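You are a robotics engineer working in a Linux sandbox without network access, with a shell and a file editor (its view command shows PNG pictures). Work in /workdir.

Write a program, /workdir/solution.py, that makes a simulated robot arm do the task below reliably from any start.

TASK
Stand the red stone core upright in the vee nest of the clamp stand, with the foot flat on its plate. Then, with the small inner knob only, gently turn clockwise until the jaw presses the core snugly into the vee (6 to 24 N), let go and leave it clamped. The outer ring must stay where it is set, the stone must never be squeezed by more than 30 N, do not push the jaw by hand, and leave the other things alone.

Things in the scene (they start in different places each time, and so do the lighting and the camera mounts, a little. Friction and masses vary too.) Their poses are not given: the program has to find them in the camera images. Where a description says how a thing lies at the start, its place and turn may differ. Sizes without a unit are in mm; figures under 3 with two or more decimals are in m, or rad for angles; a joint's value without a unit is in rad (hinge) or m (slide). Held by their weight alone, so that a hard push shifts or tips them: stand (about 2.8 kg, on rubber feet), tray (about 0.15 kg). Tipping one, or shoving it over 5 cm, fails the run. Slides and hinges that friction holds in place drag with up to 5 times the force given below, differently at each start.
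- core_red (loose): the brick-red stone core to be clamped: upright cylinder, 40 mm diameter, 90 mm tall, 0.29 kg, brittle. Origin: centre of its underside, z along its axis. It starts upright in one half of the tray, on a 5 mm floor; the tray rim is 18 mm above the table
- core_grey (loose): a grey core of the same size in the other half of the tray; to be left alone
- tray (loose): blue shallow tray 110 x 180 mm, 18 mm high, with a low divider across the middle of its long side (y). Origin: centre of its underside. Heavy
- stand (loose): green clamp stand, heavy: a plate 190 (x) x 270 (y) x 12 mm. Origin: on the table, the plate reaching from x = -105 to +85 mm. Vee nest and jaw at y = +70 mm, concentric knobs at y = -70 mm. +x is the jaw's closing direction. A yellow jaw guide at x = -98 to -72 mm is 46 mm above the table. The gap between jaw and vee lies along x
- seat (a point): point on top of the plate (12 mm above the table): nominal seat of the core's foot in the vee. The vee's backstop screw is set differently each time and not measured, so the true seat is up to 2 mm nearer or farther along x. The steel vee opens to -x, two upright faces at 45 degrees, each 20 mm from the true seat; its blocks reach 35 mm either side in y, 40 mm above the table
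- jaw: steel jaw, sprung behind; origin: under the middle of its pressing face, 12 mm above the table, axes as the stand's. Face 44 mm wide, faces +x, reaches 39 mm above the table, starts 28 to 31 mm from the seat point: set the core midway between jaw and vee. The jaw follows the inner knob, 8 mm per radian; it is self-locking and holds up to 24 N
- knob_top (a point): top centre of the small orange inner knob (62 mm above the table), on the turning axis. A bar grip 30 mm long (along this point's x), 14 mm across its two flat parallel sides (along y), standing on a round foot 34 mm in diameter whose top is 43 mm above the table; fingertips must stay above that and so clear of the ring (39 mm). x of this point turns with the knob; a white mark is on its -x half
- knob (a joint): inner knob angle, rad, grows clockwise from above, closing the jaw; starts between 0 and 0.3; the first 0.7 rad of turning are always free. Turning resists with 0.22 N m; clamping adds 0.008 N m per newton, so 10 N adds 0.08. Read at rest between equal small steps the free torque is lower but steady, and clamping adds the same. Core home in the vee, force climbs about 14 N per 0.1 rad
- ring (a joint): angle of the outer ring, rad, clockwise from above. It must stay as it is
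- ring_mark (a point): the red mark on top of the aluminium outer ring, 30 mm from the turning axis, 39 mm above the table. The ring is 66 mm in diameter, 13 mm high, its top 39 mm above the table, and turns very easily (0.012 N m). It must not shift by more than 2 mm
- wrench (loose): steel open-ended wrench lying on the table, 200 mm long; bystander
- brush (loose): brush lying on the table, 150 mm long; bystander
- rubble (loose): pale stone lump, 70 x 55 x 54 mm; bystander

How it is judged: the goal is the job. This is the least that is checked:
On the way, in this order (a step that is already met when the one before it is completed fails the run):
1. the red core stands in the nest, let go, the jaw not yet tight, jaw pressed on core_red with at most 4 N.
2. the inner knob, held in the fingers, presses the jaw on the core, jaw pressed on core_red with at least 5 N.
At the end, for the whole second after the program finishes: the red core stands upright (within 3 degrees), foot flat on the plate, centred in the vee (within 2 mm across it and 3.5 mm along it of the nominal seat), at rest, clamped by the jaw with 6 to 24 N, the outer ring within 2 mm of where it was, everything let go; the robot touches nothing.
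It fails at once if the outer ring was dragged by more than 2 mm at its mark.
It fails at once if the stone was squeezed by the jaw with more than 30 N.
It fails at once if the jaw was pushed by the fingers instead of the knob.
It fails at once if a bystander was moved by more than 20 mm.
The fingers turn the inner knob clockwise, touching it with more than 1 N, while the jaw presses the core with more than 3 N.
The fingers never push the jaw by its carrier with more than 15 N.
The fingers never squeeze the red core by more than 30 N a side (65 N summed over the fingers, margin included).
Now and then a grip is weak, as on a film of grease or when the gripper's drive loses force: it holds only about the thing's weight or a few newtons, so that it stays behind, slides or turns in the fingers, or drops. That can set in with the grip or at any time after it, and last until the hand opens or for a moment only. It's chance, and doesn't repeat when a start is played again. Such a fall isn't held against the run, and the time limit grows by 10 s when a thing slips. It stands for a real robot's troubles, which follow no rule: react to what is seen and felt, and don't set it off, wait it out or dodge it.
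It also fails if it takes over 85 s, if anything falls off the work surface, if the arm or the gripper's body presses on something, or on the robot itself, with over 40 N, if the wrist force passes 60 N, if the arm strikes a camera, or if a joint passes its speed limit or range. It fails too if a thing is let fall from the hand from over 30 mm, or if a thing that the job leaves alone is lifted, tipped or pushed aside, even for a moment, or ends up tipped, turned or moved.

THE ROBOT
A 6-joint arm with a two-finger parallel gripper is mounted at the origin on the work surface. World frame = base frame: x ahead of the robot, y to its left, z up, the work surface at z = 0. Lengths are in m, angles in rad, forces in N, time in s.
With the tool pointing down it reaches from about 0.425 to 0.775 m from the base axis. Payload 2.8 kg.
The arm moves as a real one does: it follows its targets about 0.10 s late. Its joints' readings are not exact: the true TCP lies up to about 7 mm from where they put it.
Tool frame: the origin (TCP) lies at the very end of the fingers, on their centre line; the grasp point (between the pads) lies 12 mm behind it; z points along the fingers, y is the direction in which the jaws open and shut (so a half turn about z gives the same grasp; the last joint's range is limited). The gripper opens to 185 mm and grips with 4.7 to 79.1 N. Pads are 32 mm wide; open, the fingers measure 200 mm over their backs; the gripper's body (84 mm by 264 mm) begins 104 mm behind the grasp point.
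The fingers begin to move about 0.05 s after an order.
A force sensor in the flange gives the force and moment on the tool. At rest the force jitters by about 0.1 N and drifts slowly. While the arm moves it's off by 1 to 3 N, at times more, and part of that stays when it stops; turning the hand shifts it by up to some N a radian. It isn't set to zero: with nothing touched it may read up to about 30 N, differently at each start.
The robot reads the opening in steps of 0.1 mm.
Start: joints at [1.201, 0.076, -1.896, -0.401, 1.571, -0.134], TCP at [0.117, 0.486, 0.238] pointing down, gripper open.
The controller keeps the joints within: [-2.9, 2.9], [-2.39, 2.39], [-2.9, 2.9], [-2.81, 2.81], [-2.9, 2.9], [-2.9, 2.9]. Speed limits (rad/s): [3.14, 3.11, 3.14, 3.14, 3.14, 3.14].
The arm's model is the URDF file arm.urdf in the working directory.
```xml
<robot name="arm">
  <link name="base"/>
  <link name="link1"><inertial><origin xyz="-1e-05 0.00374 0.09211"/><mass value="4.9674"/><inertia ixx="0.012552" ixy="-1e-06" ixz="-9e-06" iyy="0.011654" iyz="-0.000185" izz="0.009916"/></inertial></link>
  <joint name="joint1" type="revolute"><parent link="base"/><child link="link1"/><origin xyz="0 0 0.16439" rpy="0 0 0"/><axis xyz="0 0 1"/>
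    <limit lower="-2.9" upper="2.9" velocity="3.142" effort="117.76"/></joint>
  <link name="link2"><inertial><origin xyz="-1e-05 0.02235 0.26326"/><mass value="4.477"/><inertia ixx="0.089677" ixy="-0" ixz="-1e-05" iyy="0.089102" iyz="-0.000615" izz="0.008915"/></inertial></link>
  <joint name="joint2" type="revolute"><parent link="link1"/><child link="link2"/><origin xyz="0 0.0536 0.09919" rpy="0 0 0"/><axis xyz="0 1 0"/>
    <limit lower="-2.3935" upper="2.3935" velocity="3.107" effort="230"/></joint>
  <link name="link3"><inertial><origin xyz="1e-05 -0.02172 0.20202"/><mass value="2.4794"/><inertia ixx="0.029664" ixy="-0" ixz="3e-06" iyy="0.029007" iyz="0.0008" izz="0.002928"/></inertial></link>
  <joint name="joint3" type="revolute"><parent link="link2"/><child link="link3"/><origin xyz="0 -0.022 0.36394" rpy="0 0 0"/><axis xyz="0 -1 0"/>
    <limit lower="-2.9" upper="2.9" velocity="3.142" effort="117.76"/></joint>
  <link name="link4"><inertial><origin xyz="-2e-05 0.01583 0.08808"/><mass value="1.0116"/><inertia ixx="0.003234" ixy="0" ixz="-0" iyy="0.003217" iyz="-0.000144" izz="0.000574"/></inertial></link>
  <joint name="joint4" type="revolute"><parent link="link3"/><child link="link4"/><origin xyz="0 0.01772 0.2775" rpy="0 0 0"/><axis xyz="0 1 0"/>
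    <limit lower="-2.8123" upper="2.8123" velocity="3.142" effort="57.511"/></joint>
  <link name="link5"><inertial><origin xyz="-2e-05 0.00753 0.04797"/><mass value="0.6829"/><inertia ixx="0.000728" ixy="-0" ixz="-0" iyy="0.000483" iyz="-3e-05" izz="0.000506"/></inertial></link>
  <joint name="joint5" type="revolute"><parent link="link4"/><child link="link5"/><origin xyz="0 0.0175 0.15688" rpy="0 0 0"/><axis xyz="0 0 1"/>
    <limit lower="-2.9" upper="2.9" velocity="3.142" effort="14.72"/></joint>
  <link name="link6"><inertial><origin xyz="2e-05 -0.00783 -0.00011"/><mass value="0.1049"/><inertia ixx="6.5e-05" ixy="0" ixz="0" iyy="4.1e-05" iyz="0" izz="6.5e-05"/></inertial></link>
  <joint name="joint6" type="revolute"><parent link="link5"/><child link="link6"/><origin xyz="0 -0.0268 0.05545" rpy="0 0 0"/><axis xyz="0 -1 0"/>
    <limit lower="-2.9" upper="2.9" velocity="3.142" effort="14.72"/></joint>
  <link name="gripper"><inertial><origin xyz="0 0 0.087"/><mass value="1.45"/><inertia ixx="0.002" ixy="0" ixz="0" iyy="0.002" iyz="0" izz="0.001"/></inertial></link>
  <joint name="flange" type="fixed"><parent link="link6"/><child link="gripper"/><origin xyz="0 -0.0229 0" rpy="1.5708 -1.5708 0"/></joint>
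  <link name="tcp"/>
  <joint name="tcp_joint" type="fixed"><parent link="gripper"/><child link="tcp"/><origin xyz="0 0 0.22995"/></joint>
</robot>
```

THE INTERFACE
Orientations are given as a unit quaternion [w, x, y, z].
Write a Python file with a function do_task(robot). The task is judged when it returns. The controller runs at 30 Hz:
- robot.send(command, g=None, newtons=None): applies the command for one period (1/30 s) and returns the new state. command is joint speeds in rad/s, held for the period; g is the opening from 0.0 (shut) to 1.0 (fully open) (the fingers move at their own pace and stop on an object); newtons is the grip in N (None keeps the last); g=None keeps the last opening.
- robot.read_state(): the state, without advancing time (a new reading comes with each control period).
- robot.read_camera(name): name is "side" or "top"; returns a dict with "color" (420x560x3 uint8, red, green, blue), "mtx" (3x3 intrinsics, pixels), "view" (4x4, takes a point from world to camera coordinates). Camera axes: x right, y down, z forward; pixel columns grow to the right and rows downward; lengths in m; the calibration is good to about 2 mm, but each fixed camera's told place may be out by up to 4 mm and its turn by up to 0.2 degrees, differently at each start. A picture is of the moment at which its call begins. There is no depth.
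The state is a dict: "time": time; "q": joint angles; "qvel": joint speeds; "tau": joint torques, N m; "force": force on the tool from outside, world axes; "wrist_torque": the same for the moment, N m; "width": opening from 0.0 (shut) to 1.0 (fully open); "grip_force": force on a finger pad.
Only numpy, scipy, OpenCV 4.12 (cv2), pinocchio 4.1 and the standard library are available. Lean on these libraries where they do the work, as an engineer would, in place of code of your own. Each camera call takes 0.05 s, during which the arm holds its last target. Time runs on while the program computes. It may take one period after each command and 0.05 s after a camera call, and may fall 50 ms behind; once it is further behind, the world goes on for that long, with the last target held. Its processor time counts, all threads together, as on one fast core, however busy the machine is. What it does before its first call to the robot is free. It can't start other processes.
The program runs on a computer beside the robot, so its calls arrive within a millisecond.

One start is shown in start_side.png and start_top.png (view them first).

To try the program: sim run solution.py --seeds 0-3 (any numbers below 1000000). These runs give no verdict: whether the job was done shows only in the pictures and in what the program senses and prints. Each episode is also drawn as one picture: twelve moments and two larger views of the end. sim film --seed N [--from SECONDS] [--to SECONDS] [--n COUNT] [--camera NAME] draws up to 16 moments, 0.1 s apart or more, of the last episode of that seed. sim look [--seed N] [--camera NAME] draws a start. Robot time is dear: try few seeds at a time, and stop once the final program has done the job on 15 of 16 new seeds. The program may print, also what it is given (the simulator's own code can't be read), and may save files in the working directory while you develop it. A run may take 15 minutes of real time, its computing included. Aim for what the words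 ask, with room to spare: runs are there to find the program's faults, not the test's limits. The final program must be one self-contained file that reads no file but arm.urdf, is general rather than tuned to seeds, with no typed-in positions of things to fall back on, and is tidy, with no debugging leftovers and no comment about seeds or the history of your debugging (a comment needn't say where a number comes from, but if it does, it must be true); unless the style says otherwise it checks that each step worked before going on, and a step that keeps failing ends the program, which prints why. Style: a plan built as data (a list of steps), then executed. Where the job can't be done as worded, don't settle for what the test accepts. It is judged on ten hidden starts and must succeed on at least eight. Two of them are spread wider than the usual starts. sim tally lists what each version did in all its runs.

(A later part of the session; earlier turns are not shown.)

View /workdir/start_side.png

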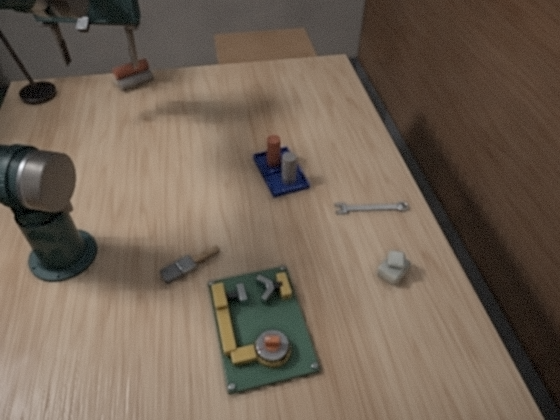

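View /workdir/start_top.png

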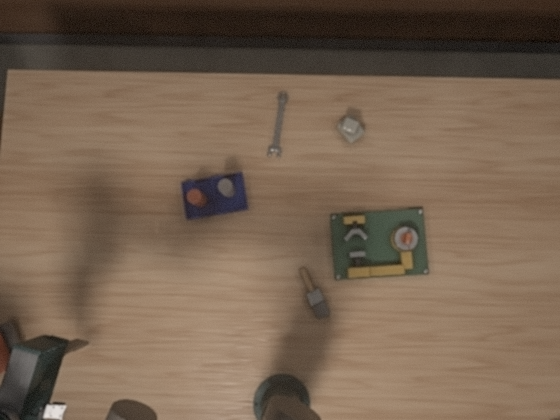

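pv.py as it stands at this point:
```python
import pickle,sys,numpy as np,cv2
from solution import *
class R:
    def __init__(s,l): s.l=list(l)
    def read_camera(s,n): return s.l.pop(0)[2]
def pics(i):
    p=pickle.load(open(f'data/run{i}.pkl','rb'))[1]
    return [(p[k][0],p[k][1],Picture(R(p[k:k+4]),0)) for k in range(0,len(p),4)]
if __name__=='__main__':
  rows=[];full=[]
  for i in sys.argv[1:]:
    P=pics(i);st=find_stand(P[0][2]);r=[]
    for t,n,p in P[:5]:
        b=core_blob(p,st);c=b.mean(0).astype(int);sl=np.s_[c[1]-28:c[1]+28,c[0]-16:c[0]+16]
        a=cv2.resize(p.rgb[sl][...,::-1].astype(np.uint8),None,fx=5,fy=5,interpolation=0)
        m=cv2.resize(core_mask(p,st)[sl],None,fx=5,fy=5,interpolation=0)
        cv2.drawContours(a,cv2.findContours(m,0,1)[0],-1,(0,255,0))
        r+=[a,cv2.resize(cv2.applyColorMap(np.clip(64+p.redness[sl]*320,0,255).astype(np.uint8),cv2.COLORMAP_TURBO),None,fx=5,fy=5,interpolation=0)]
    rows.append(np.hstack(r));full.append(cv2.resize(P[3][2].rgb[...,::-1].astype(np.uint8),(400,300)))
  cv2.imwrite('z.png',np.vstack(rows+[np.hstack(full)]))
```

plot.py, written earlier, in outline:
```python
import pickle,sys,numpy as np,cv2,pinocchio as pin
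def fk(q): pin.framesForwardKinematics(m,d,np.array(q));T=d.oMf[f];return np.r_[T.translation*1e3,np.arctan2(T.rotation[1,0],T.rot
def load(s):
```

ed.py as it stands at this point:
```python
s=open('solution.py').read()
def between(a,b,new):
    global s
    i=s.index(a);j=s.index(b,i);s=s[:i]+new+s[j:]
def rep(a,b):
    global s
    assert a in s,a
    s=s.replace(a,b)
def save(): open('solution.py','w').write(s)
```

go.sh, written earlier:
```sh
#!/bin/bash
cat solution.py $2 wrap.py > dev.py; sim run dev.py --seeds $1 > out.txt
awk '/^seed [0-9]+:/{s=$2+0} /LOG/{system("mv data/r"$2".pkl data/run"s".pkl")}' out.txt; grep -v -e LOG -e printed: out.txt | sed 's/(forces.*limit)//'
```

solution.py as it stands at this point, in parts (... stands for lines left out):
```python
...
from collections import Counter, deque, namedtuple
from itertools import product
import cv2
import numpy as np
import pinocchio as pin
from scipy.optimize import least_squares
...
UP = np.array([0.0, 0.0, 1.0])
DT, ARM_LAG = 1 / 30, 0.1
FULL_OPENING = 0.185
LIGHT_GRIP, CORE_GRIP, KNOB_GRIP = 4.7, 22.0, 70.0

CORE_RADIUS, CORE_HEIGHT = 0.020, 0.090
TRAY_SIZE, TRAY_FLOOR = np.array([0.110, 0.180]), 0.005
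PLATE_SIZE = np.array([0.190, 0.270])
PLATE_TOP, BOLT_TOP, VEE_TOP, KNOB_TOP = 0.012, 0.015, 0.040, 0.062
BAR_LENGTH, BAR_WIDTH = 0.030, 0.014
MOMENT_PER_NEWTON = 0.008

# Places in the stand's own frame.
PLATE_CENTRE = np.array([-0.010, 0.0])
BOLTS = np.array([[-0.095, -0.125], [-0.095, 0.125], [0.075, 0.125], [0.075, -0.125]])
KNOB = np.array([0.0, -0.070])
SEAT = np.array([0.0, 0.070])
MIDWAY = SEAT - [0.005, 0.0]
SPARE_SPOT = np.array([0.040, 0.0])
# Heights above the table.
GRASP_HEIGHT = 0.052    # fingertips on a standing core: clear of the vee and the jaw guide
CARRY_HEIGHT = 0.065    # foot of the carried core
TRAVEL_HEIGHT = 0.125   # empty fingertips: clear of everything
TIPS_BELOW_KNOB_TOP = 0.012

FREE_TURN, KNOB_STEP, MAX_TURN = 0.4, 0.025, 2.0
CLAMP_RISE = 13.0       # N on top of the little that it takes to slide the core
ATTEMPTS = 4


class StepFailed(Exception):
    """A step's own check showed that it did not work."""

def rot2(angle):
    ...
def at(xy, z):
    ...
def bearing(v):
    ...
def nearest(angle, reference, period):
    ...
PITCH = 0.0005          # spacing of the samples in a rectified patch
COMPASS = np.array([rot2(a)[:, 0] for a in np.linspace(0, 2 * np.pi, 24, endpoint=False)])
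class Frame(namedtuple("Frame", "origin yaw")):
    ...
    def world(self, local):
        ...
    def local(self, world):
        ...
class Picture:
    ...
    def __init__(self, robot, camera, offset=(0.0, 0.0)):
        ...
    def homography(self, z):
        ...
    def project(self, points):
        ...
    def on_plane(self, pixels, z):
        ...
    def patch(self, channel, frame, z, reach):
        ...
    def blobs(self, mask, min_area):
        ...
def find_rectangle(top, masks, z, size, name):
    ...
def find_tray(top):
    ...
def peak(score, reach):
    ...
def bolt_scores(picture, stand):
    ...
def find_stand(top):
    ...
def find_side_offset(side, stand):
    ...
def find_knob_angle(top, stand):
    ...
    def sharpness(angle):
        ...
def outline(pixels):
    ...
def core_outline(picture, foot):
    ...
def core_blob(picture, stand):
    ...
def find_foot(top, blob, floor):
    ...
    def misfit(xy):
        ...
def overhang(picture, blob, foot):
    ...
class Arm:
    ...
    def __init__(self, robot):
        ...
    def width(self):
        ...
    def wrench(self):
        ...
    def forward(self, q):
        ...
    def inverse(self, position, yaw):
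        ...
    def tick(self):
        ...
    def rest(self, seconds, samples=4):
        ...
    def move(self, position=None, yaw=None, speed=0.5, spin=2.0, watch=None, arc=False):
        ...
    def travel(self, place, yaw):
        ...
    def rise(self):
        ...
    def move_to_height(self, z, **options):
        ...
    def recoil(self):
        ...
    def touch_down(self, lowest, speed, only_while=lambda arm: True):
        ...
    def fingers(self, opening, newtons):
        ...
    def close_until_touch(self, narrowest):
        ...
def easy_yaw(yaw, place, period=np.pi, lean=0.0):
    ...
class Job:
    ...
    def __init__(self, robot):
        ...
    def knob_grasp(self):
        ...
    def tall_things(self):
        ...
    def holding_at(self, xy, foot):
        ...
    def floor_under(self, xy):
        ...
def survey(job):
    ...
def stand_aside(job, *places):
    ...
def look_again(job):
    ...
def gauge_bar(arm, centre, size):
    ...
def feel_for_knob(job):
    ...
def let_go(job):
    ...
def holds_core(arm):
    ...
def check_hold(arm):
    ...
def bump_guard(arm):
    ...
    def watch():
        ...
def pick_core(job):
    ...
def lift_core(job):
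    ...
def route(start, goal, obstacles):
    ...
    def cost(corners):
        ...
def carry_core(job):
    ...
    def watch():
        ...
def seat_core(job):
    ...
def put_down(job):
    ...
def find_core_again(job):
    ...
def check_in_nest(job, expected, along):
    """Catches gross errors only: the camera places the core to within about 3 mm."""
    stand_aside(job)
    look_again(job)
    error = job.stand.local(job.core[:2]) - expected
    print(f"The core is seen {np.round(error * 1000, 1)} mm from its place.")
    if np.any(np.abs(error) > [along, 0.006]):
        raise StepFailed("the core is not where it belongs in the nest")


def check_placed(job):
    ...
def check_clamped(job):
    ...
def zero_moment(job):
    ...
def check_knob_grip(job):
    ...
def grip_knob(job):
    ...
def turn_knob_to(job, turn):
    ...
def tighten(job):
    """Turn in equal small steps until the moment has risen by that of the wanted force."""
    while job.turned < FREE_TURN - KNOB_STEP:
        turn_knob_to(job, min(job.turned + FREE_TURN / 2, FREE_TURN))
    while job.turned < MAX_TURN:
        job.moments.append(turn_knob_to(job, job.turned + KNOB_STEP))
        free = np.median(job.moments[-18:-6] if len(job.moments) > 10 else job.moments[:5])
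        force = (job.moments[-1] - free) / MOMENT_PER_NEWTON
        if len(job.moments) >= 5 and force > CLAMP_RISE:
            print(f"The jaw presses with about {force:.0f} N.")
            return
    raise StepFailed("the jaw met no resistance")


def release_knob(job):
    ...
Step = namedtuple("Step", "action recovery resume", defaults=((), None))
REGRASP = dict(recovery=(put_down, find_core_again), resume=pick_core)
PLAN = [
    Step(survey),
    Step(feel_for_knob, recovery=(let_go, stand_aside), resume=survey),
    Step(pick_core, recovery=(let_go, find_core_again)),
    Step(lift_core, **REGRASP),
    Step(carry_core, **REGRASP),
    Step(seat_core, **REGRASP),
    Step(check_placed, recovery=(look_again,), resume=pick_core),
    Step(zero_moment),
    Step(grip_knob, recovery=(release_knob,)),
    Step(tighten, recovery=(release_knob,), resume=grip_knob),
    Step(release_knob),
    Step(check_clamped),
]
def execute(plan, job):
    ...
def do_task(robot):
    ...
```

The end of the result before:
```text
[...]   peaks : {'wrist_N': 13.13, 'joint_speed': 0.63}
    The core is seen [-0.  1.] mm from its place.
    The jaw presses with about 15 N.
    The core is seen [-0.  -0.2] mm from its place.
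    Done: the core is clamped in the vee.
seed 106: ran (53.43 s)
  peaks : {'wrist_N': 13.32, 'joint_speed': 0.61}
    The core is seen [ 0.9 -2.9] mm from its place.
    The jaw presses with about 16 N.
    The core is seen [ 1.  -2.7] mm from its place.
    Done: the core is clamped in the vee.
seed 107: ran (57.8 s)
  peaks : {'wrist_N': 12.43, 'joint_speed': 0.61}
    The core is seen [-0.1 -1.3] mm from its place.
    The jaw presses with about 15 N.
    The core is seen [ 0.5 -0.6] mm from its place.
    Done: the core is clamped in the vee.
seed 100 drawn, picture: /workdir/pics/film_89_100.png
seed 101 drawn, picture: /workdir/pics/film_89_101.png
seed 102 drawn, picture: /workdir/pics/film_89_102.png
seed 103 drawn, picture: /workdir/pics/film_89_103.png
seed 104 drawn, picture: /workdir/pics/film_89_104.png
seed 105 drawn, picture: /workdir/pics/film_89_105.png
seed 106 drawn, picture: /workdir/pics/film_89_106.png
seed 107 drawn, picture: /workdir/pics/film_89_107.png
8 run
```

```bash
cd /workdir; cat > aud.py <<'E'

def do_task(robot):
    job=Job(robot); execute(PLAN,job); arm=job.arm
    yaw=easy_yaw(job.stand.yaw,job.stand.origin)
    def g(local,z,size):
        p=at(job.stand.world(local),z)+job.shift
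        arm.fingers(size+.026,LIGHT_GRIP);arm.move(p,speed=.08)
        return round(job.stand.local((gauge_bar(arm,p,size)-job.shift)[:2])[1]*1e3-70,2)
    arm.opening=.07;arm.travel(job.stand.world(SEAT)+job.shift[:2],yaw)
    print('AUDIT y: core high',g(SEAT,.09,.04),'core low',g(SEAT,.05,.04),'vee',g(SEAT+[.008,0],.031,.069))
    let_go(job);arm.travel(job.knob_grasp,job.bar_yaw-job.turned);grip_knob(job)
    print('AUDIT force one step on',(turn_knob_to(job,job.turned+.02)-np.median(job.moments[-18:-6]))/.008);release_knob(job)
E
./go.sh 101 aud.py; ./go.sh 106 aud.py; sim run solution.py --seeds 108-115 | sed 's/(forces.*limit)//' | grep -v printed:
```

View /workdir/pics/film_89_106.png

```text
seed 101: ran (71.67 s)
  peaks : {'wrist_N': 18.88, 'joint_speed': 0.61}
    The core is seen [-0.1  1.7] mm from its place.
    The jaw presses with about 13 N.
    The core is seen [2.3 2.9] mm from its place.
    AUDIT y: core high 0.9 core low 0.9 vee 0.9
    AUDIT force one step on 10.461598876662814
seed 101 drawn, picture: /workdir/pics/film_90_101.png
1 run
seed 106: ran (70.93 s)
  peaks : {'wrist_N': 21.74, 'joint_speed': 0.61}
    The core is seen [-1.  -2.7] mm from its place.
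    The jaw presses with about 15 N.
    The core is seen [-0.3 -2.7] mm from its place.
    AUDIT y: core high 0.5 core low 0.5 vee 0.33
    AUDIT force one step on 20.570165314229342
seed 106 drawn, picture: /workdir/pics/film_91_106.png
1 run
seed 108: ran (58.33 s)
  peaks : {'wrist_N': 13.4, 'joint_speed': 0.63}
    The core is seen [-2.3 -1.1] mm from its place.
    The jaw presses with about 16 N.
    The core is seen [-1.6 -2. ] mm from its place.
    Done: the core is clamped in the vee.
seed 109: ran (52.07 s)
  peaks : {'wrist_N': 13.95, 'joint_speed': 0.61}
    The core is seen [0.6 0.8] mm from its place.
    The jaw presses with about 15 N.
    The core is seen [0.1 1.7] mm from its place.
    Done: the core is clamped in the vee.
seed 110: ran (52.7 s)
  peaks : {'wrist_N': 13.12, 'joint_speed': 0.62}
    The core is seen [-1. -0.] mm from its place.
    The jaw presses with about 15 N.
    The core is seen [-1.   1.2] mm from its place.
    Done: the core is clamped in the vee.
seed 111: ran (61.33 s)
  peaks : {'wrist_N': 19.04, 'joint_speed': 0.61}
    The core is seen [1.1 0.1] mm from its place.
    The jaw presses with about 14 N.
    The core is seen [1.9 1.9] mm from its place.
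    Done: the core is clamped in the vee.
seed 112: ran (50.7 s)
  peaks : {'wrist_N': 13.6, 'joint_speed': 0.62}
    The core is seen [-2.8  0.6] mm from its place.
    The jaw presses with about 14 N.
    The core is seen [-3.   0.3] mm from its place.
    Done: the core is clamped in the vee.
seed 113: ran (57.23 s)
  peaks : {'wrist_N': 9.45, 'joint_speed': 0.62}
    The core is seen [0.2 0.1] mm from its place.
    The jaw presses with about 16 N.
    The core is seen [-0.4  0. ] mm from its place.
    Done: the core is clamped in the vee.
seed 114: ran (59.2 s)
  peaks : {'wrist_N': 13.37, 'joint_speed': 0.61}
    The core is seen [-0.9 -1.4] mm from its place.
    The jaw presses with about 13 N.
    The core is seen [ 4.3 -4.4] mm from its place.
    Done: the core is clamped in the vee.
seed 115: ran (53.9 s)
  peaks : {'wrist_N': 13.27, 'joint_speed': 0.61}
    The core is seen [-1.4 -3.2] mm from its place.
    The jaw presses with about 13 N.
    The core is seen [-0.9  1. ] mm from its place.
    Done: the core is clamped in the vee.
seed 108 drawn, picture: /workdir/pics/film_99_108.png
seed 109 drawn, picture: /workdir/pics/film_99_109.png
seed 110 drawn, picture: /workdir/pics/film_99_110.png
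seed 111 drawn, picture: /workdir/pics/film_99_111.png
seed 112 drawn, picture: /workdir/pics/film_99_112.png
seed 113 drawn, picture: /workdir/pics/film_99_113.png
seed 114 drawn, picture: /workdir/pics/film_99_114.png
seed 115 drawn, picture: /workdir/pics/film_99_115.png
8 run
```

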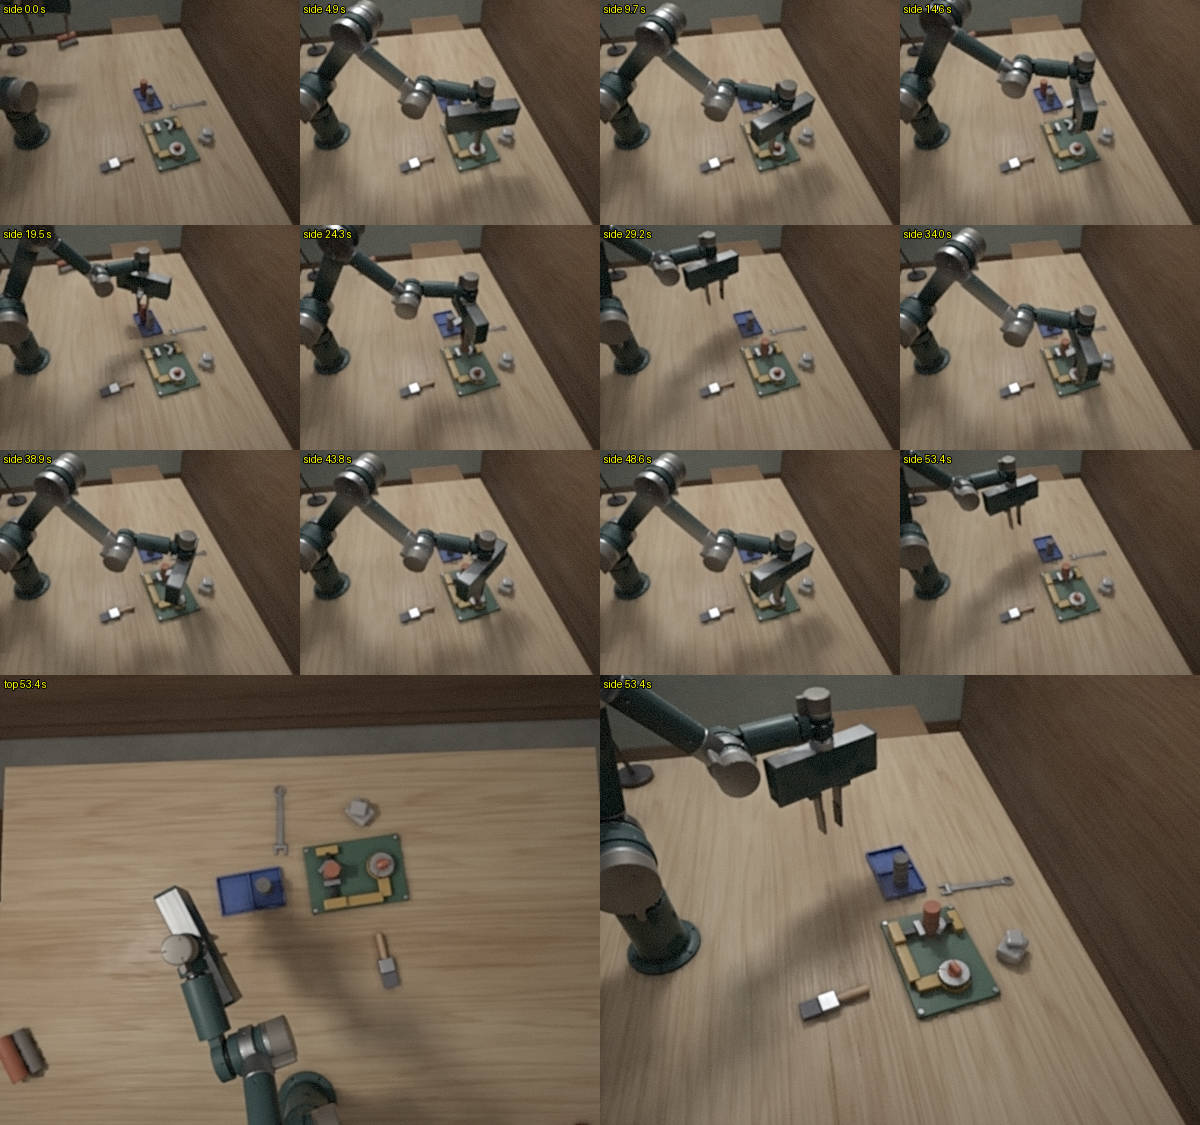

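```bash
cd /workdir; ./go.sh 114 aud.py; cat > t3.py <<'E'
from pv import *
rows=[]
for i in (101,106,114):
    P=[p for _,n,p in pics(i) if n=='top'];a,b=[p.rgb[70:330,120:440,::-1] for p in(P[0],P[-1])]
    rows.append(np.hstack([a,b,128+(b-a)*2]))
cv2.imwrite('z.png',cv2.resize(np.vstack(rows).clip(0,255).astype(np.uint8),None,fx=1.7,fy=1.7,interpolation=cv2.INTER_CUBIC))
E
python3 t3.py
```

View /workdir/z.png

```text
seed 114: ran (75.71 s, 0.11 s of it while the program computed)
  peaks : {'wrist_N': 13.37, 'joint_speed': 0.61}
    The core is seen [-0.2 -1.3] mm from its place.
    The jaw presses with about 15 N.
    The core is seen [ 2.5 -3.3] mm from its place.
    AUDIT y: core high 1.1 core low 1.1 vee 1.1
    AUDIT force one step on 18.991162195113393
seed 114 drawn, picture: /workdir/pics/film_100_114.png
1 run
```

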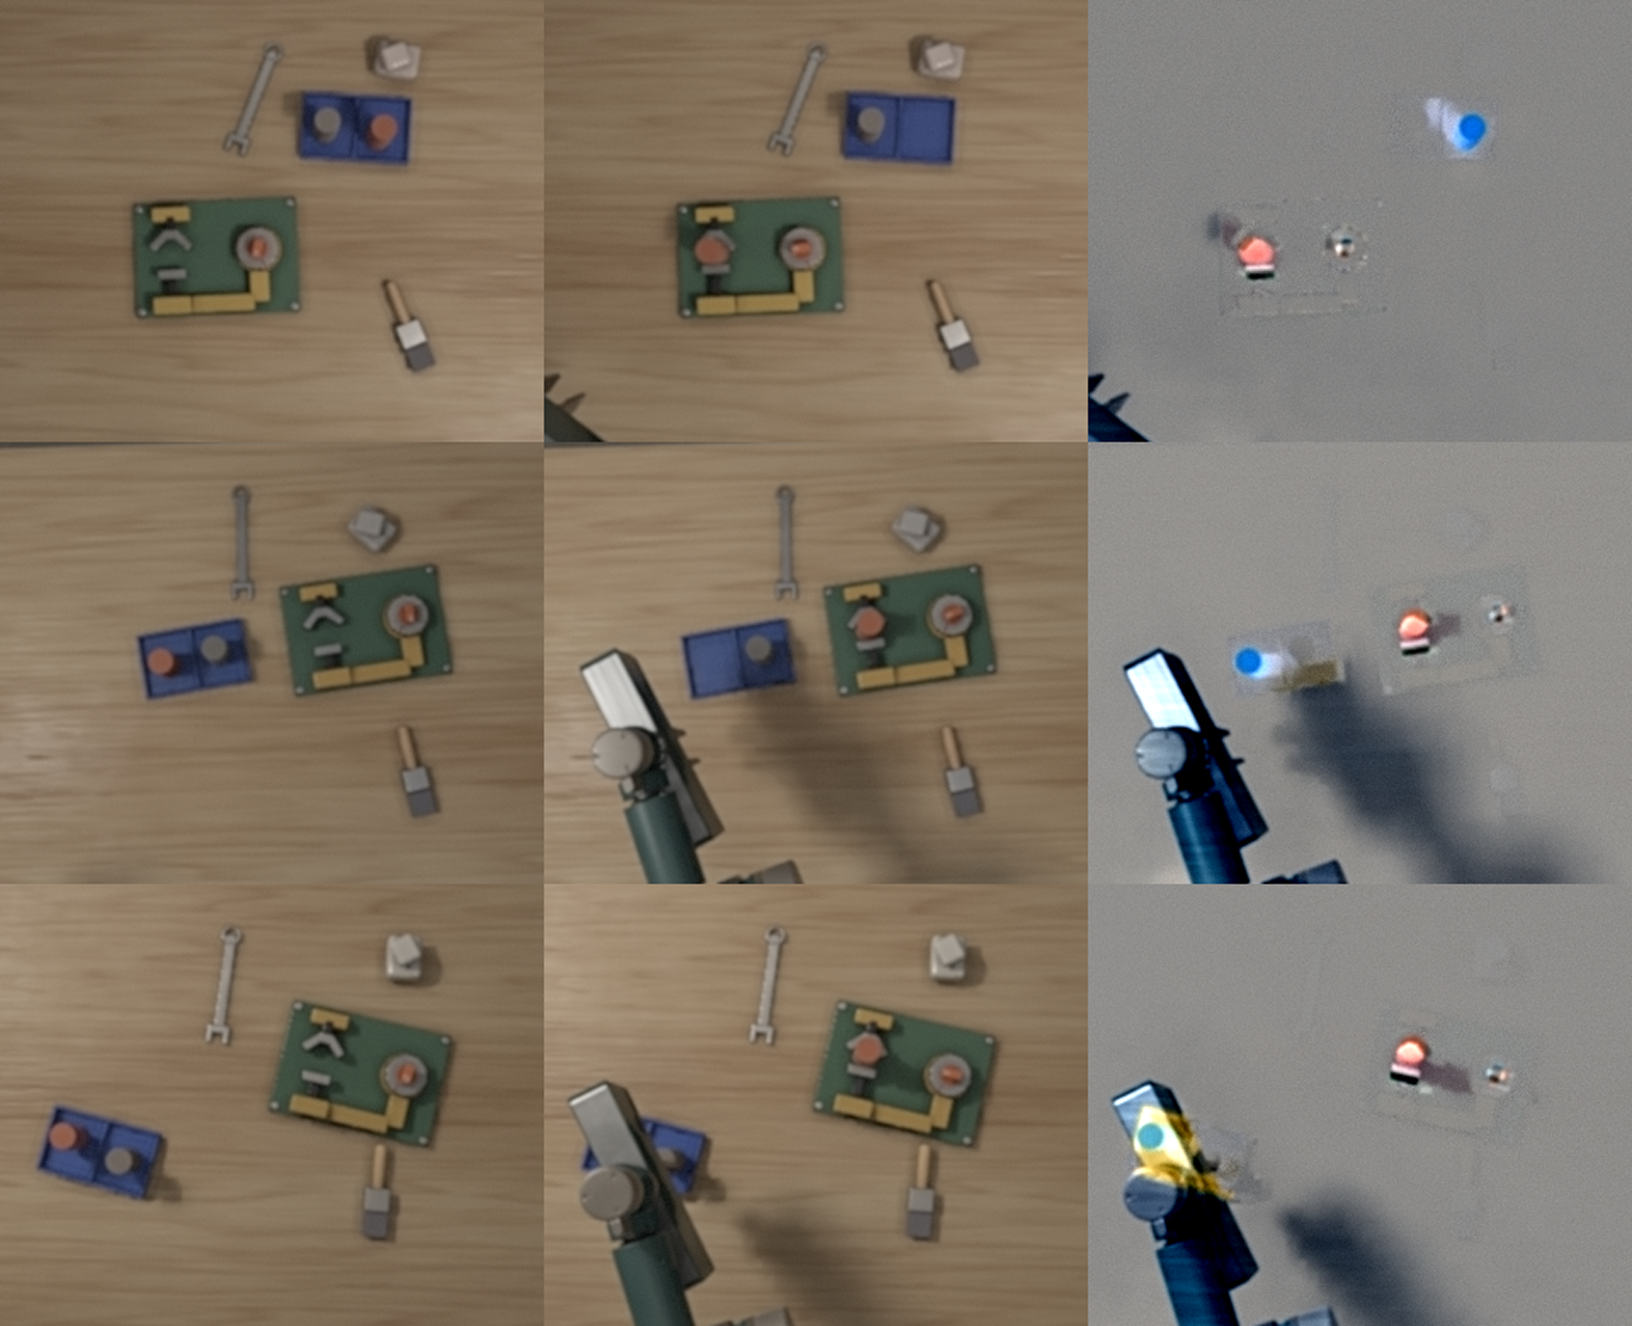

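```bash
cd /workdir; cat > t4.py <<'E'
from pv import *
from scipy.ndimage import map_coordinates
th=np.linspace(0,2*np.pi,360,endpoint=False)
for i in (101,106,114):
    A=pics(i);st=find_stand(A[0][2]);out=[]
    for cam in('top','side'):
        P=[p for _,n,p in A if n==cam]
        def S(p,x):
            pts=np.concatenate([np.c_[st.world(KNOB+x[1:]/1e3+r*np.c_[np.cos(th+x[0]/30),np.sin(th+x[0]/30)]),np.full(360,.039)] for r in(.024,.027,.03,.033,.036)])
            return map_coordinates(p.rgb.mean(2).astype(float),p.project(pts).T[::-1],order=3)
        ref=S(P[0],np.zeros(3));out.append(min((least_squares(lambda x:S(P[-1],x)-ref,[a,0,0]) for a in(-3.,0.,3.)),key=lambda f:f.cost).x.round(2))
    print(i,'ring turn at mark, dx, dy (mm)',out)
E
python3 t4.py; sed -i 's/the camera places the core to within about 3 mm\./the camera can be a few millimetres out./' solution.py; python3 -m py_compile solution.py; grep -n -i -e seed -e '#D' -e 'few mill' solution.py; sim tally
```

```text
101 ring turn at mark, dx, dy (mm) [array([ 7.38, -0.18, -0.32]), array([-3.73,  0.7 ,  0.88])]
106 ring turn at mark, dx, dy (mm) [array([-0.51,  0.15,  0.02]), array([ 0.38, -0.35, -0.04])]
114 ring turn at mark, dx, dy (mm) [array([-0.11, -0.03, -0.58]), array([-0.06, -0.34, -1.29])]
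605:    """Catches gross errors only: the camera can be a few millimetres out."""
version 1, cap.py: 10 runs, on seeds 0-9; peak wrist force 0 N, highest fall 0 mm, largest shift of a thing to be left alone 0 mm
version 2, e1.py: 2 runs, on seeds 0-1; peak wrist force 21 N, highest fall 0 mm, largest shift of a thing to be left alone 0 mm
version 3, dev.py: 2 runs, on seeds 0-1; peak wrist force 14 N, highest fall 0 mm, largest shift of a thing to be left alone 10 mm
version 4, dev.py: 4 runs, on seeds 1-4; peak wrist force 15 N, highest fall 0 mm, largest shift of a thing to be left alone 0 mm
version 5, dev.py: 6 runs, on seeds 3-8; peak wrist force 14 N, highest fall 0 mm, largest shift of a thing to be left alone 0 mm
version 6, dev.py: 8 runs, on seeds 9-16; peak wrist force 19 N, highest fall 0 mm, largest shift of a thing to be left alone 0 mm
version 7, dev.py: 5 runs, on seeds 0-4; peak wrist force 37 N, highest fall 13 mm, largest shift of a thing to be left alone 3 mm
version 8, solution.py: 4 runs, on seeds 100-103; peak wrist force 0 N, highest fall 0 mm, largest shift of a thing to be left alone 0 mm
version 9, dev.py: 40 runs, on seeds 20-59; peak wrist force 0 N, highest fall 0 mm, largest shift of a thing to be left alone 0 mm
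version 10, solution.py: 16 runs, on seeds 100-115; peak wrist force 19 N, highest fall 0 mm, largest shift of a thing to be left alone 0 mm
version 11, dev.py: 3 runs, on seeds 101,106,114; peak wrist force 22 N, highest fall 0 mm, largest shift of a thing to be left alone 0 mm
The program as it stands hasn't run.
```

```bash
cd /workdir; cat > t5.py <<'E'
from pv import *
from scipy.ndimage import map_coordinates
A=pics(101);st=find_stand(A[0][2]);rows=[];off=find_side_offset(A[1][2],st)
th=np.linspace(0,2*np.pi,360,endpoint=False)
for cam in('top','side'):
    P=[p for _,n,p in A if n==cam];P=[P[0],P[-2],P[-1]]
    if cam=='side':
        for p in P:p.projection[:2]+=np.outer(off,p.projection[2])
    I=[cv2.resize(p.patch(p.rgb,Frame(st.world(KNOB),st.yaw),.039,.045)[...,::-1],(400,400),interpolation=cv2.INTER_CUBIC) for p in P]
    rows.append(np.hstack([(i-40)*2.2 for i in I]+[128+4*(I[2]-I[0])]))
    def S(p,a,x):
        pts=np.concatenate([np.c_[st.world(KNOB+x/1e3+r*np.c_[np.cos(th+a/30),np.sin(th+a/30)]),np.full(360,.039)] for r in(.027,.03,.033,.036)])
        return map_coordinates(p.rgb.mean(2).astype(float),p.project(pts).T[::-1],order=3)
    for p in P[1:]: print(cam,[round(least_squares(lambda x:S(p,a,x[:2])*x[2]-S(P[0],0,np.zeros(2)),[0,0,1]).fun.std(),2) for a in range(-8,9)])
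cv2.imwrite('z.png',np.vstack(rows).clip(0,255).astype(np.uint8))
E
python3 t5.py; cp z.png z2.png; python3 plot.py 101 3 56
```

View /workdir/z2.png

View /workdir/z.png

```text
top [np.float64(5.89), np.float64(5.64), np.float64(5.37), np.float64(5.05), np.float64(4.67), np.float64(4.25), np.float64(3.85), np.float64(3.54), np.float64(3.41), np.float64(3.48), np.float64(3.72), np.float64(4.03), np.float64(4.34), np.float64(4.61), np.float64(4.83), np.float64(5.05), np.float64(5.29)]
top [np.float64(8.48), np.float64(8.31), np.float64(8.14), np.float64(7.97), np.float64(7.79), np.float64(7.62), np.float64(7.46), np.float64(7.33), np.float64(7.24), np.float64(7.2), np.float64(7.2), np.float64(7.21), np.float64(7.2), np.float64(7.17), np.float64(7.13), np.float64(7.09), np.float64(7.1)]
side [np.float64(10.51), np.float64(9.87), np.float64(9.13), np.float64(8.26), np.float64(7.23), np.float64(6.02), np.float64(4.68), np.float64(3.37), np.float64(2.54), np.float64(2.89), np.float64(4.13), np.float64(5.57), np.float64(6.94), np.float64(8.11), np.float64(9.08), np.float64(9.86), np.float64(10.51)]
side [np.float64(11.0), np.float64(10.73), np.float64(10.54), np.float64(10.38), np.float64(10.21), np.float64(10.05), np.float64(9.94), np.float64(9.94), np.float64(10.07), np.float64(10.32), np.float64(10.67), np.float64(11.06), np.float64(11.47), np.float64(11.84), np.float64(12.16), np.float64(12.42), np.float64(12.61)]
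```

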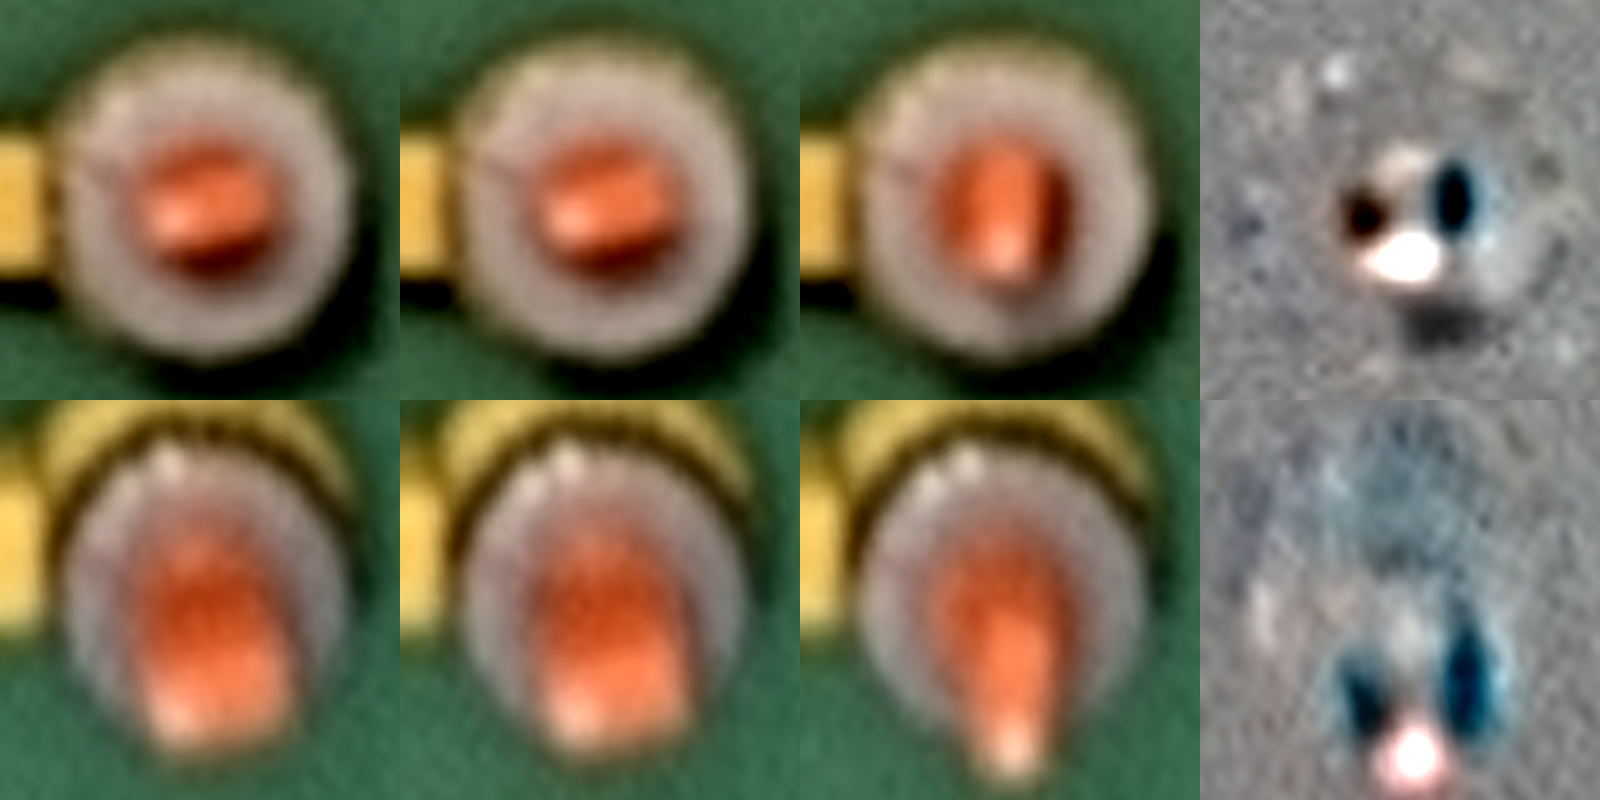

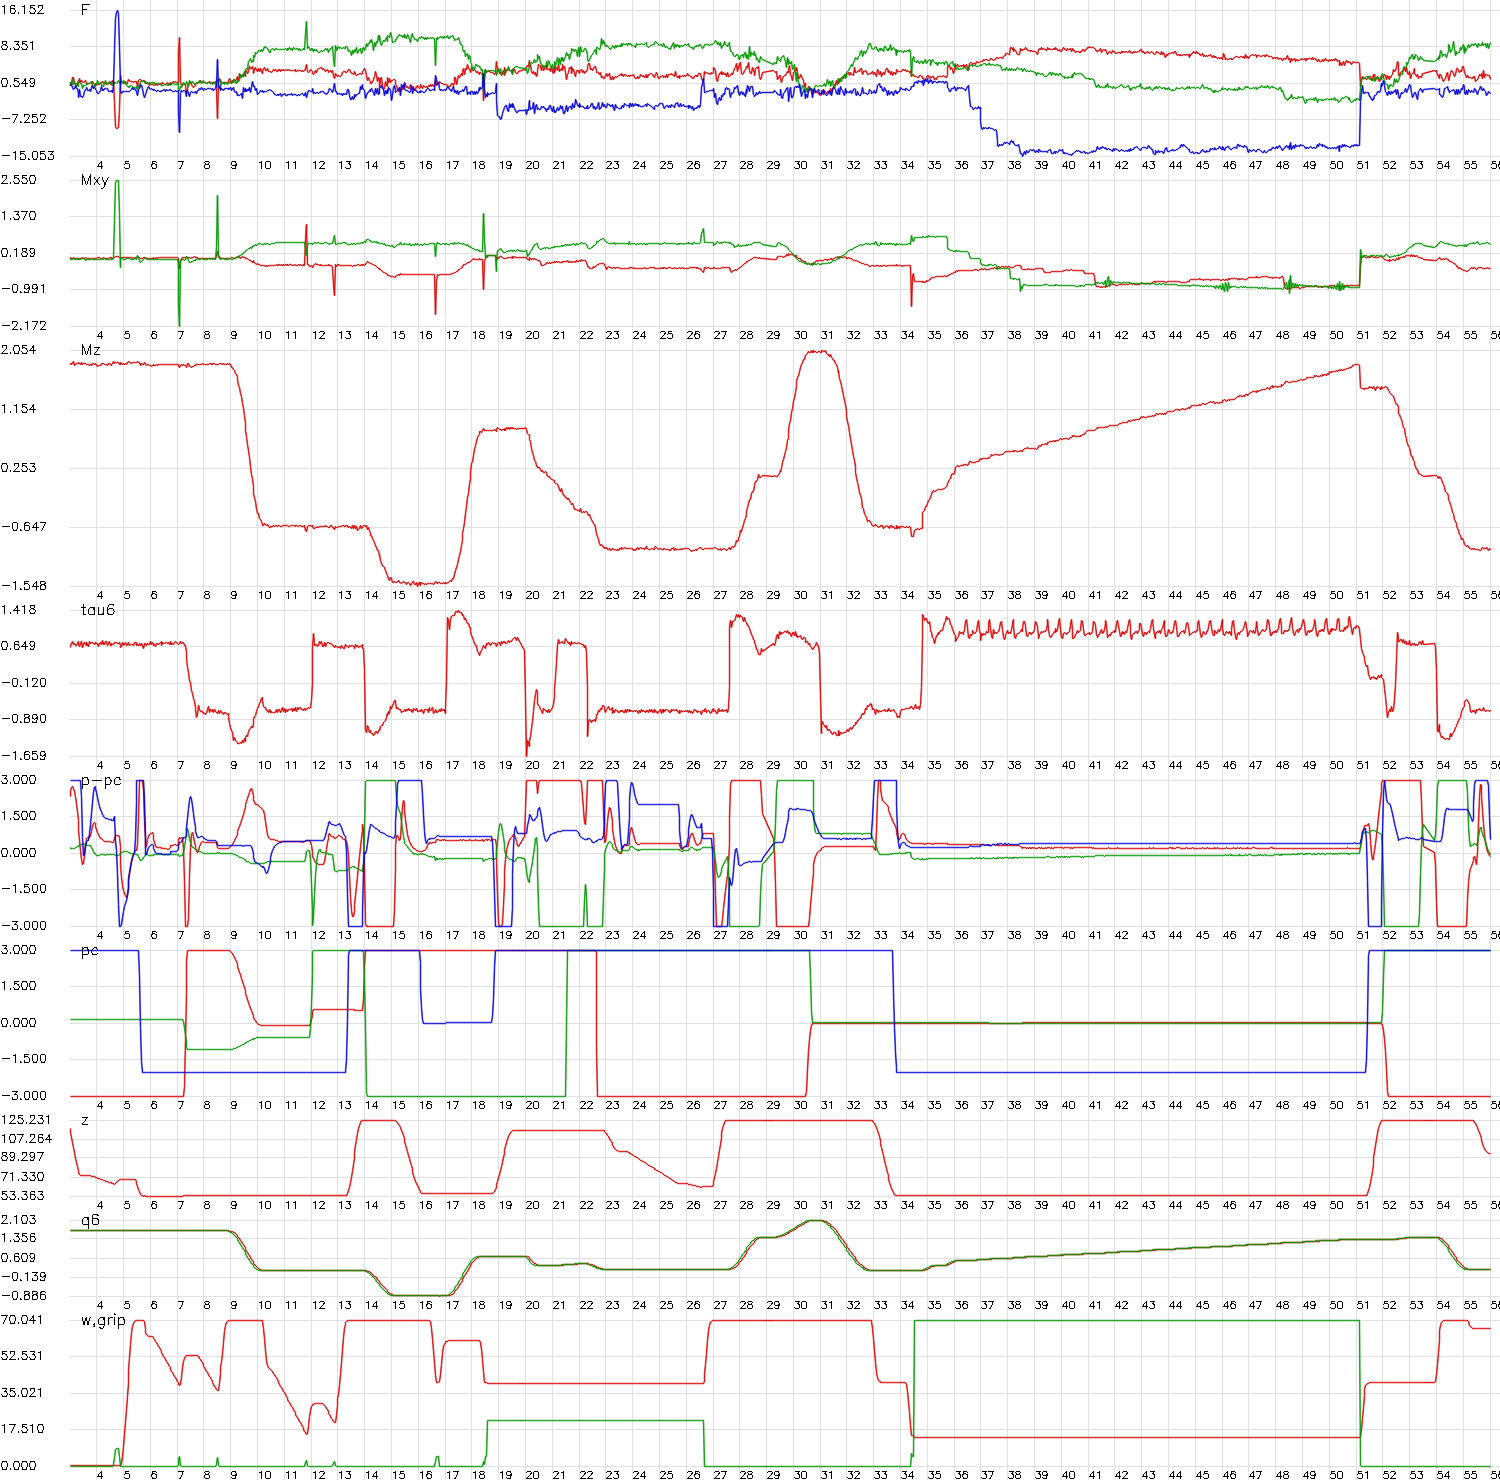

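```bash
cd /workdir; cat > t6.py <<'E'
from plot import *
from numpy.polynomial import Polynomial as Po
np.set_printoptions(precision=1,suppress=True,linewidth=220)
for i in [101,106,114]+list(range(5,17)):
    D=load(i);t=D['time'];q=D['q'][:,5];M=D['wrist_torque'][:,2];v=np.r_[0,np.diff(D['qc'][:,5])*30]
    g=np.flatnonzero(D['grip_force']>60);g=g[:np.r_[np.flatnonzero(np.diff(g)>5)+1,len(g)][0]]
    e=np.flatnonzero(v[:g[0]]<-.02)[-1];sw=np.arange(e-58,e+1)
    q0=D['qc'][e,5];ends=[k for k in g[:-1] if v[k]<1e-6 and (v[k+1]>1e-6 or k==g[-2])][3:]
    print(i,'max slope',np.abs(Po.fit(q[sw],M[sw],3).deriv()(q[g])).max().round(2))
    if i==101:
      for deg in(3,4,5):
        P=Po.fit(q[sw],M[sw],deg);r=(M-P(q))/.008
        print(deg,'fit',r[sw][::3],'\n rest0',r[e+15:g[0]-12].mean().round(1),'rest end',r[g[-1]+4:g[-1]+20].mean().round(1),'\n',np.array([r[k-4:k+1].mean() for k in ends])-30)
E
python3 t6.py
```

```text
101 max slope 1.79
3 fit [ 0.3 -0.3  1.2 -2.2 -5.5 -1.7  1.2  1.6 -1.1 -0.   0.6  0.8  0.2 -1.1  0.1  1.4  2.1  1.4 -0.2  3.9] 
 rest0 -2.7 rest end 1.2 
 [-0.9  0.2  2.4  2.9 -2.3 -2.4 -0.7  0.7 -0.7 -1.5  3.9  4.1  2.5  3.3  3.3  3.   3.1  2.9  1.8  4.   1.9 -1.2 -0.9  1.8  4.6  4.9  4.7  9.5  8.1  9.   8.6 11.9 11.8 16.5]
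4 fit [-0.3 -0.9  0.9 -2.1 -5.  -1.   1.9  2.  -1.2 -0.5 -0.1  0.1 -0.2 -1.   0.6  2.1  2.8  1.6 -0.5  3.1] 
 rest0 -3.9 rest end 0.8 
 [-0.3  0.7  2.9  3.3 -1.9 -2.1 -0.5  0.9 -0.6 -1.5  3.8  3.9  2.3  3.   2.9  2.6  2.6  2.4  1.2  3.4  1.2 -1.9 -1.6  1.   3.8  4.2  4.   8.8  7.4  8.3  8.  11.4 11.3 16. ]
5 fit [-0.3 -1.   0.9 -2.  -4.9 -0.9  2.   1.9 -1.3 -0.6 -0.1  0.2 -0.1 -0.9  0.6  2.1  2.6  1.6 -0.5  3.3] 
 rest0 -3.6 rest end 0.7 
 [-0.3  0.7  2.9  3.4 -1.8 -2.  -0.4  1.  -0.5 -1.4  3.9  4.   2.4  3.1  3.   2.7  2.7  2.5  1.3  3.4  1.3 -1.9 -1.6  1.1  3.8  4.1  4.   8.7  7.4  8.2  8.  11.3 11.2 15.9]
106 max slope 0.2
114 max slope 0.07
5 max slope 1.01
6 max slope 0.65
7 max slope 0.17
8 max slope 0.14
9 max slope 0.19
10 max slope 0.81
11 max slope 0.19
12 max slope 0.9
13 max slope 1.11
14 max slope 0.28
15 max slope 0.21
16 max slope 0.29
```

```bash
cd /workdir; python3 - <<'E'
from ed import *
rep('CLAMP_RISE = 13.0','CLAMP_RISE = 14.0')
rep('MOMENT_PER_NEWTON = 0.008','MOMENT_PER_NEWTON, NEWTONS_PER_RADIAN = 0.008, 140.0')
rep('''        force = (job.moments[-1] - free) / MOMENT_PER_NEWTON
''','''        # The median of three ignores a stray reading, but is one step behind a rising force.
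        rise = np.median(job.moments[-3:]) - free
        force = rise / MOMENT_PER_NEWTON + NEWTONS_PER_RADIAN * KNOB_STEP
''')
save()
E
python3 -m py_compile solution.py && sim run solution.py --seeds 200-207 | sed 's/(forces.*limit)//' | grep -v printed: ; sim run solution.py --seeds 208-215 | sed 's/(forces.*limit)//' | grep -v printed: ; sim tally | tail -2
```

```text
seed 200: ran (59.6 s)
  peaks : {'wrist_N': 14.17, 'joint_speed': 0.61}
    The core is seen [ 0.5 -0.5] mm from its place.
    The jaw presses with about 15 N.
    The core is seen [ 2.3 -1.5] mm from its place.
    Done: the core is clamped in the vee.
seed 201: ran (56.77 s)
  peaks : {'wrist_N': 13.0, 'joint_speed': 0.61}
    The core is seen [-0.9  0.2] mm from its place.
    The jaw presses with about 15 N.
    The core is seen [-1.3  0.1] mm from its place.
    Done: the core is clamped in the vee.
seed 202: ran (61.13 s)
  peaks : {'wrist_N': 13.01, 'joint_speed': 0.62}
    The core is seen [-2.   0.3] mm from its place.
    The jaw presses with about 15 N.
    The core is seen [ 2.7 -1. ] mm from its place.
    Done: the core is clamped in the vee.
seed 203: ran (60.63 s)
  peaks : {'wrist_N': 11.51, 'joint_speed': 0.61}
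    The core is seen [ 0.3 -0.8] mm from its place.
    The jaw presses with about 15 N.
    The core is seen [5.8 0.2] mm from its place.
    Done: the core is clamped in the vee.
seed 204: ran (59.13 s)
  peaks : {'wrist_N': 14.89, 'joint_speed': 0.63}
    The core is seen [-2.2 -1.4] mm from its place.
    The jaw presses with about 15 N.
    The core is seen [ 1.4 -1.4] mm from its place.
    Done: the core is clamped in the vee.
seed 205: ran (54.8 s)
  peaks : {'wrist_N': 13.92, 'joint_speed': 0.62}
    The core is seen [-5.6 -0.2] mm from its place.
    The jaw presses with about 15 N.
    The core is seen [-2.7 -2.7] mm from its place.
    Done: the core is clamped in the vee.
seed 206: ran (71.4 s)
  peaks : {'wrist_N': 13.83, 'joint_speed': 0.62}
    lift_core: the core is not between the fingers
    The core is seen [ 0.3 -0.2] mm from its place.
    The jaw presses with about 14 N.
    The core is seen [ 3.2 -0.7] mm from its place.
    Done: the core is clamped in the vee.
seed 207: ran (56.53 s)
  peaks : {'wrist_N': 13.2, 'joint_speed': 0.62}
    The core is seen [-2.1 -0.7] mm from its place.
    The jaw presses with about 16 N.
    The core is seen [-2.   0.3] mm from its place.
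    Done: the core is clamped in the vee.
seed 200 drawn, picture: /workdir/pics/film_108_200.png
seed 201 drawn, picture: /workdir/pics/film_108_201.png
seed 202 drawn, picture: /workdir/pics/film_108_202.png
seed 203 drawn, picture: /workdir/pics/film_108_203.png
seed 204 drawn, picture: /workdir/pics/film_108_204.png
seed 205 drawn, picture: /workdir/pics/film_108_205.png
seed 206 drawn, picture: /workdir/pics/film_108_206.png
seed 207 drawn, picture: /workdir/pics/film_108_207.png
8 run
seed 208: ran (56.4 s)
  peaks : {'wrist_N': 13.2, 'joint_speed': 0.61}
    The core is seen [0.4 1.1] mm from its place.
    The jaw presses with about 16 N.
    The core is seen [4.4 2.2] mm from its place.
    Done: the core is clamped in the vee.
seed 209: ran (55.83 s)
  peaks : {'wrist_N': 13.79, 'joint_speed': 0.63}
    The core is seen [-0.3 -2. ] mm from its place.
    The jaw presses with about 16 N.
    The core is seen [ 0.7 -1.2] mm from its place.
    Done: the core is clamped in the vee.
seed 210: ran (57.97 s)
  peaks : {'wrist_N': 13.42, 'joint_speed': 0.61}
    The core is seen [-0.9  0.3] mm from its place.
    The jaw presses with about 15 N.
    The core is seen [-1.9  1.6] mm from its place.
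    Done: the core is clamped in the vee.
seed 211: ran (56.9 s)
  peaks : {'wrist_N': 13.82, 'joint_speed': 0.62}
    The core is seen [ 2.  -0.4] mm from its place.
    The jaw presses with about 14 N.
    The core is seen [ 5.3 -1.8] mm from its place.
    Done: the core is clamped in the vee.
seed 212: ran (54.67 s)
  peaks : {'wrist_N': 18.3, 'joint_speed': 0.61}
    The core is seen [-0.2 -3. ] mm from its place.
    The jaw presses with about 14 N.
    The core is seen [-2.3 -2.3] mm from its place.
    Done: the core is clamped in the vee.
seed 213: ran (60.43 s)
  peaks : {'wrist_N': 19.02, 'joint_speed': 0.61}
    The core is seen [ 0.2 -1.4] mm from its place.
    The jaw presses with about 17 N.
    The core is seen [2.1 0.3] mm from its place.
    Done: the core is clamped in the vee.
seed 214: ran (55.17 s)
  peaks : {'wrist_N': 14.1, 'joint_speed': 0.63}
    The core is seen [-0.2  1.3] mm from its place.
    The jaw presses with about 17 N.
    The core is seen [-1.   1.2] mm from its place.
    Done: the core is clamped in the vee.
seed 215: ran (56.57 s)
  peaks : {'wrist_N': 13.44, 'joint_speed': 0.62}
    The core is seen [-1.2 -2.3] mm from its place.
    The jaw presses with about 16 N.
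    The core is seen [ 0.1 -2.1] mm from its place.
    Done: the core is clamped in the vee.
seed 208 drawn, picture: /workdir/pics/film_116_208.png
seed 209 drawn, picture: /workdir/pics/film_116_209.png
seed 210 drawn, picture: /workdir/pics/film_116_210.png
seed 211 drawn, picture: /workdir/pics/film_116_211.png
seed 212 drawn, picture: /workdir/pics/film_116_212.png
seed 213 drawn, picture: /workdir/pics/film_116_213.png
seed 214 drawn, picture: /workdir/pics/film_116_214.png
seed 215 drawn, picture: /workdir/pics/film_116_215.png
8 run
version 11, dev.py: 3 runs, on seeds 101,106,114; peak wrist force 22 N, highest fall 0 mm, largest shift of a thing to be left alone 0 mm
version 12, solution.py as it stands: 16 runs, on seeds 200-215; peak wrist force 19 N, highest fall 0 mm, largest shift of a thing to be left alone 0 mm
```

```bash
cd /workdir; cat > aud2.py <<'E'

def do_task(robot):
    job=Job(robot); execute(PLAN,job); arm=job.arm
    def g(z):
        p=at(job.stand.world(SEAT),z)+job.shift
        arm.fingers(.066,LIGHT_GRIP);arm.move(p,speed=.08)
        return round(job.stand.local((gauge_bar(arm,p,.04)-job.shift)[:2])[0]*1e3,2)
    arm.opening=.07;arm.travel(job.stand.world(SEAT)+job.shift[:2],easy_yaw(job.stand.yaw+np.pi/2,job.stand.origin))
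    print('AUDIT x: high',g(.09),'low',g(.05));let_go(job)
E
./go.sh 203 aud2.py; sim tally | tail -2
```

```text
seed 203: ran (71.51 s, 0.11 s of it while the program computed)
  peaks : {'wrist_N': 11.68, 'joint_speed': 0.62}
    The core is seen [ 0.3 -0.8] mm from its place.
    The jaw presses with about 17 N.
    The core is seen [ 6. -0.] mm from its place.
    AUDIT x: high 2.3 low 2.3
seed 203 drawn, picture: /workdir/pics/film_117_203.png
1 run
version 12, solution.py as it stands: 16 runs, on seeds 200-215; peak wrist force 19 N, highest fall 0 mm, largest shift of a thing to be left alone 0 mm
version 13, dev.py: 1 runs, on seeds 203; peak wrist force 12 N, highest fall 0 mm, largest shift of a thing to be left alone 0 mm
```

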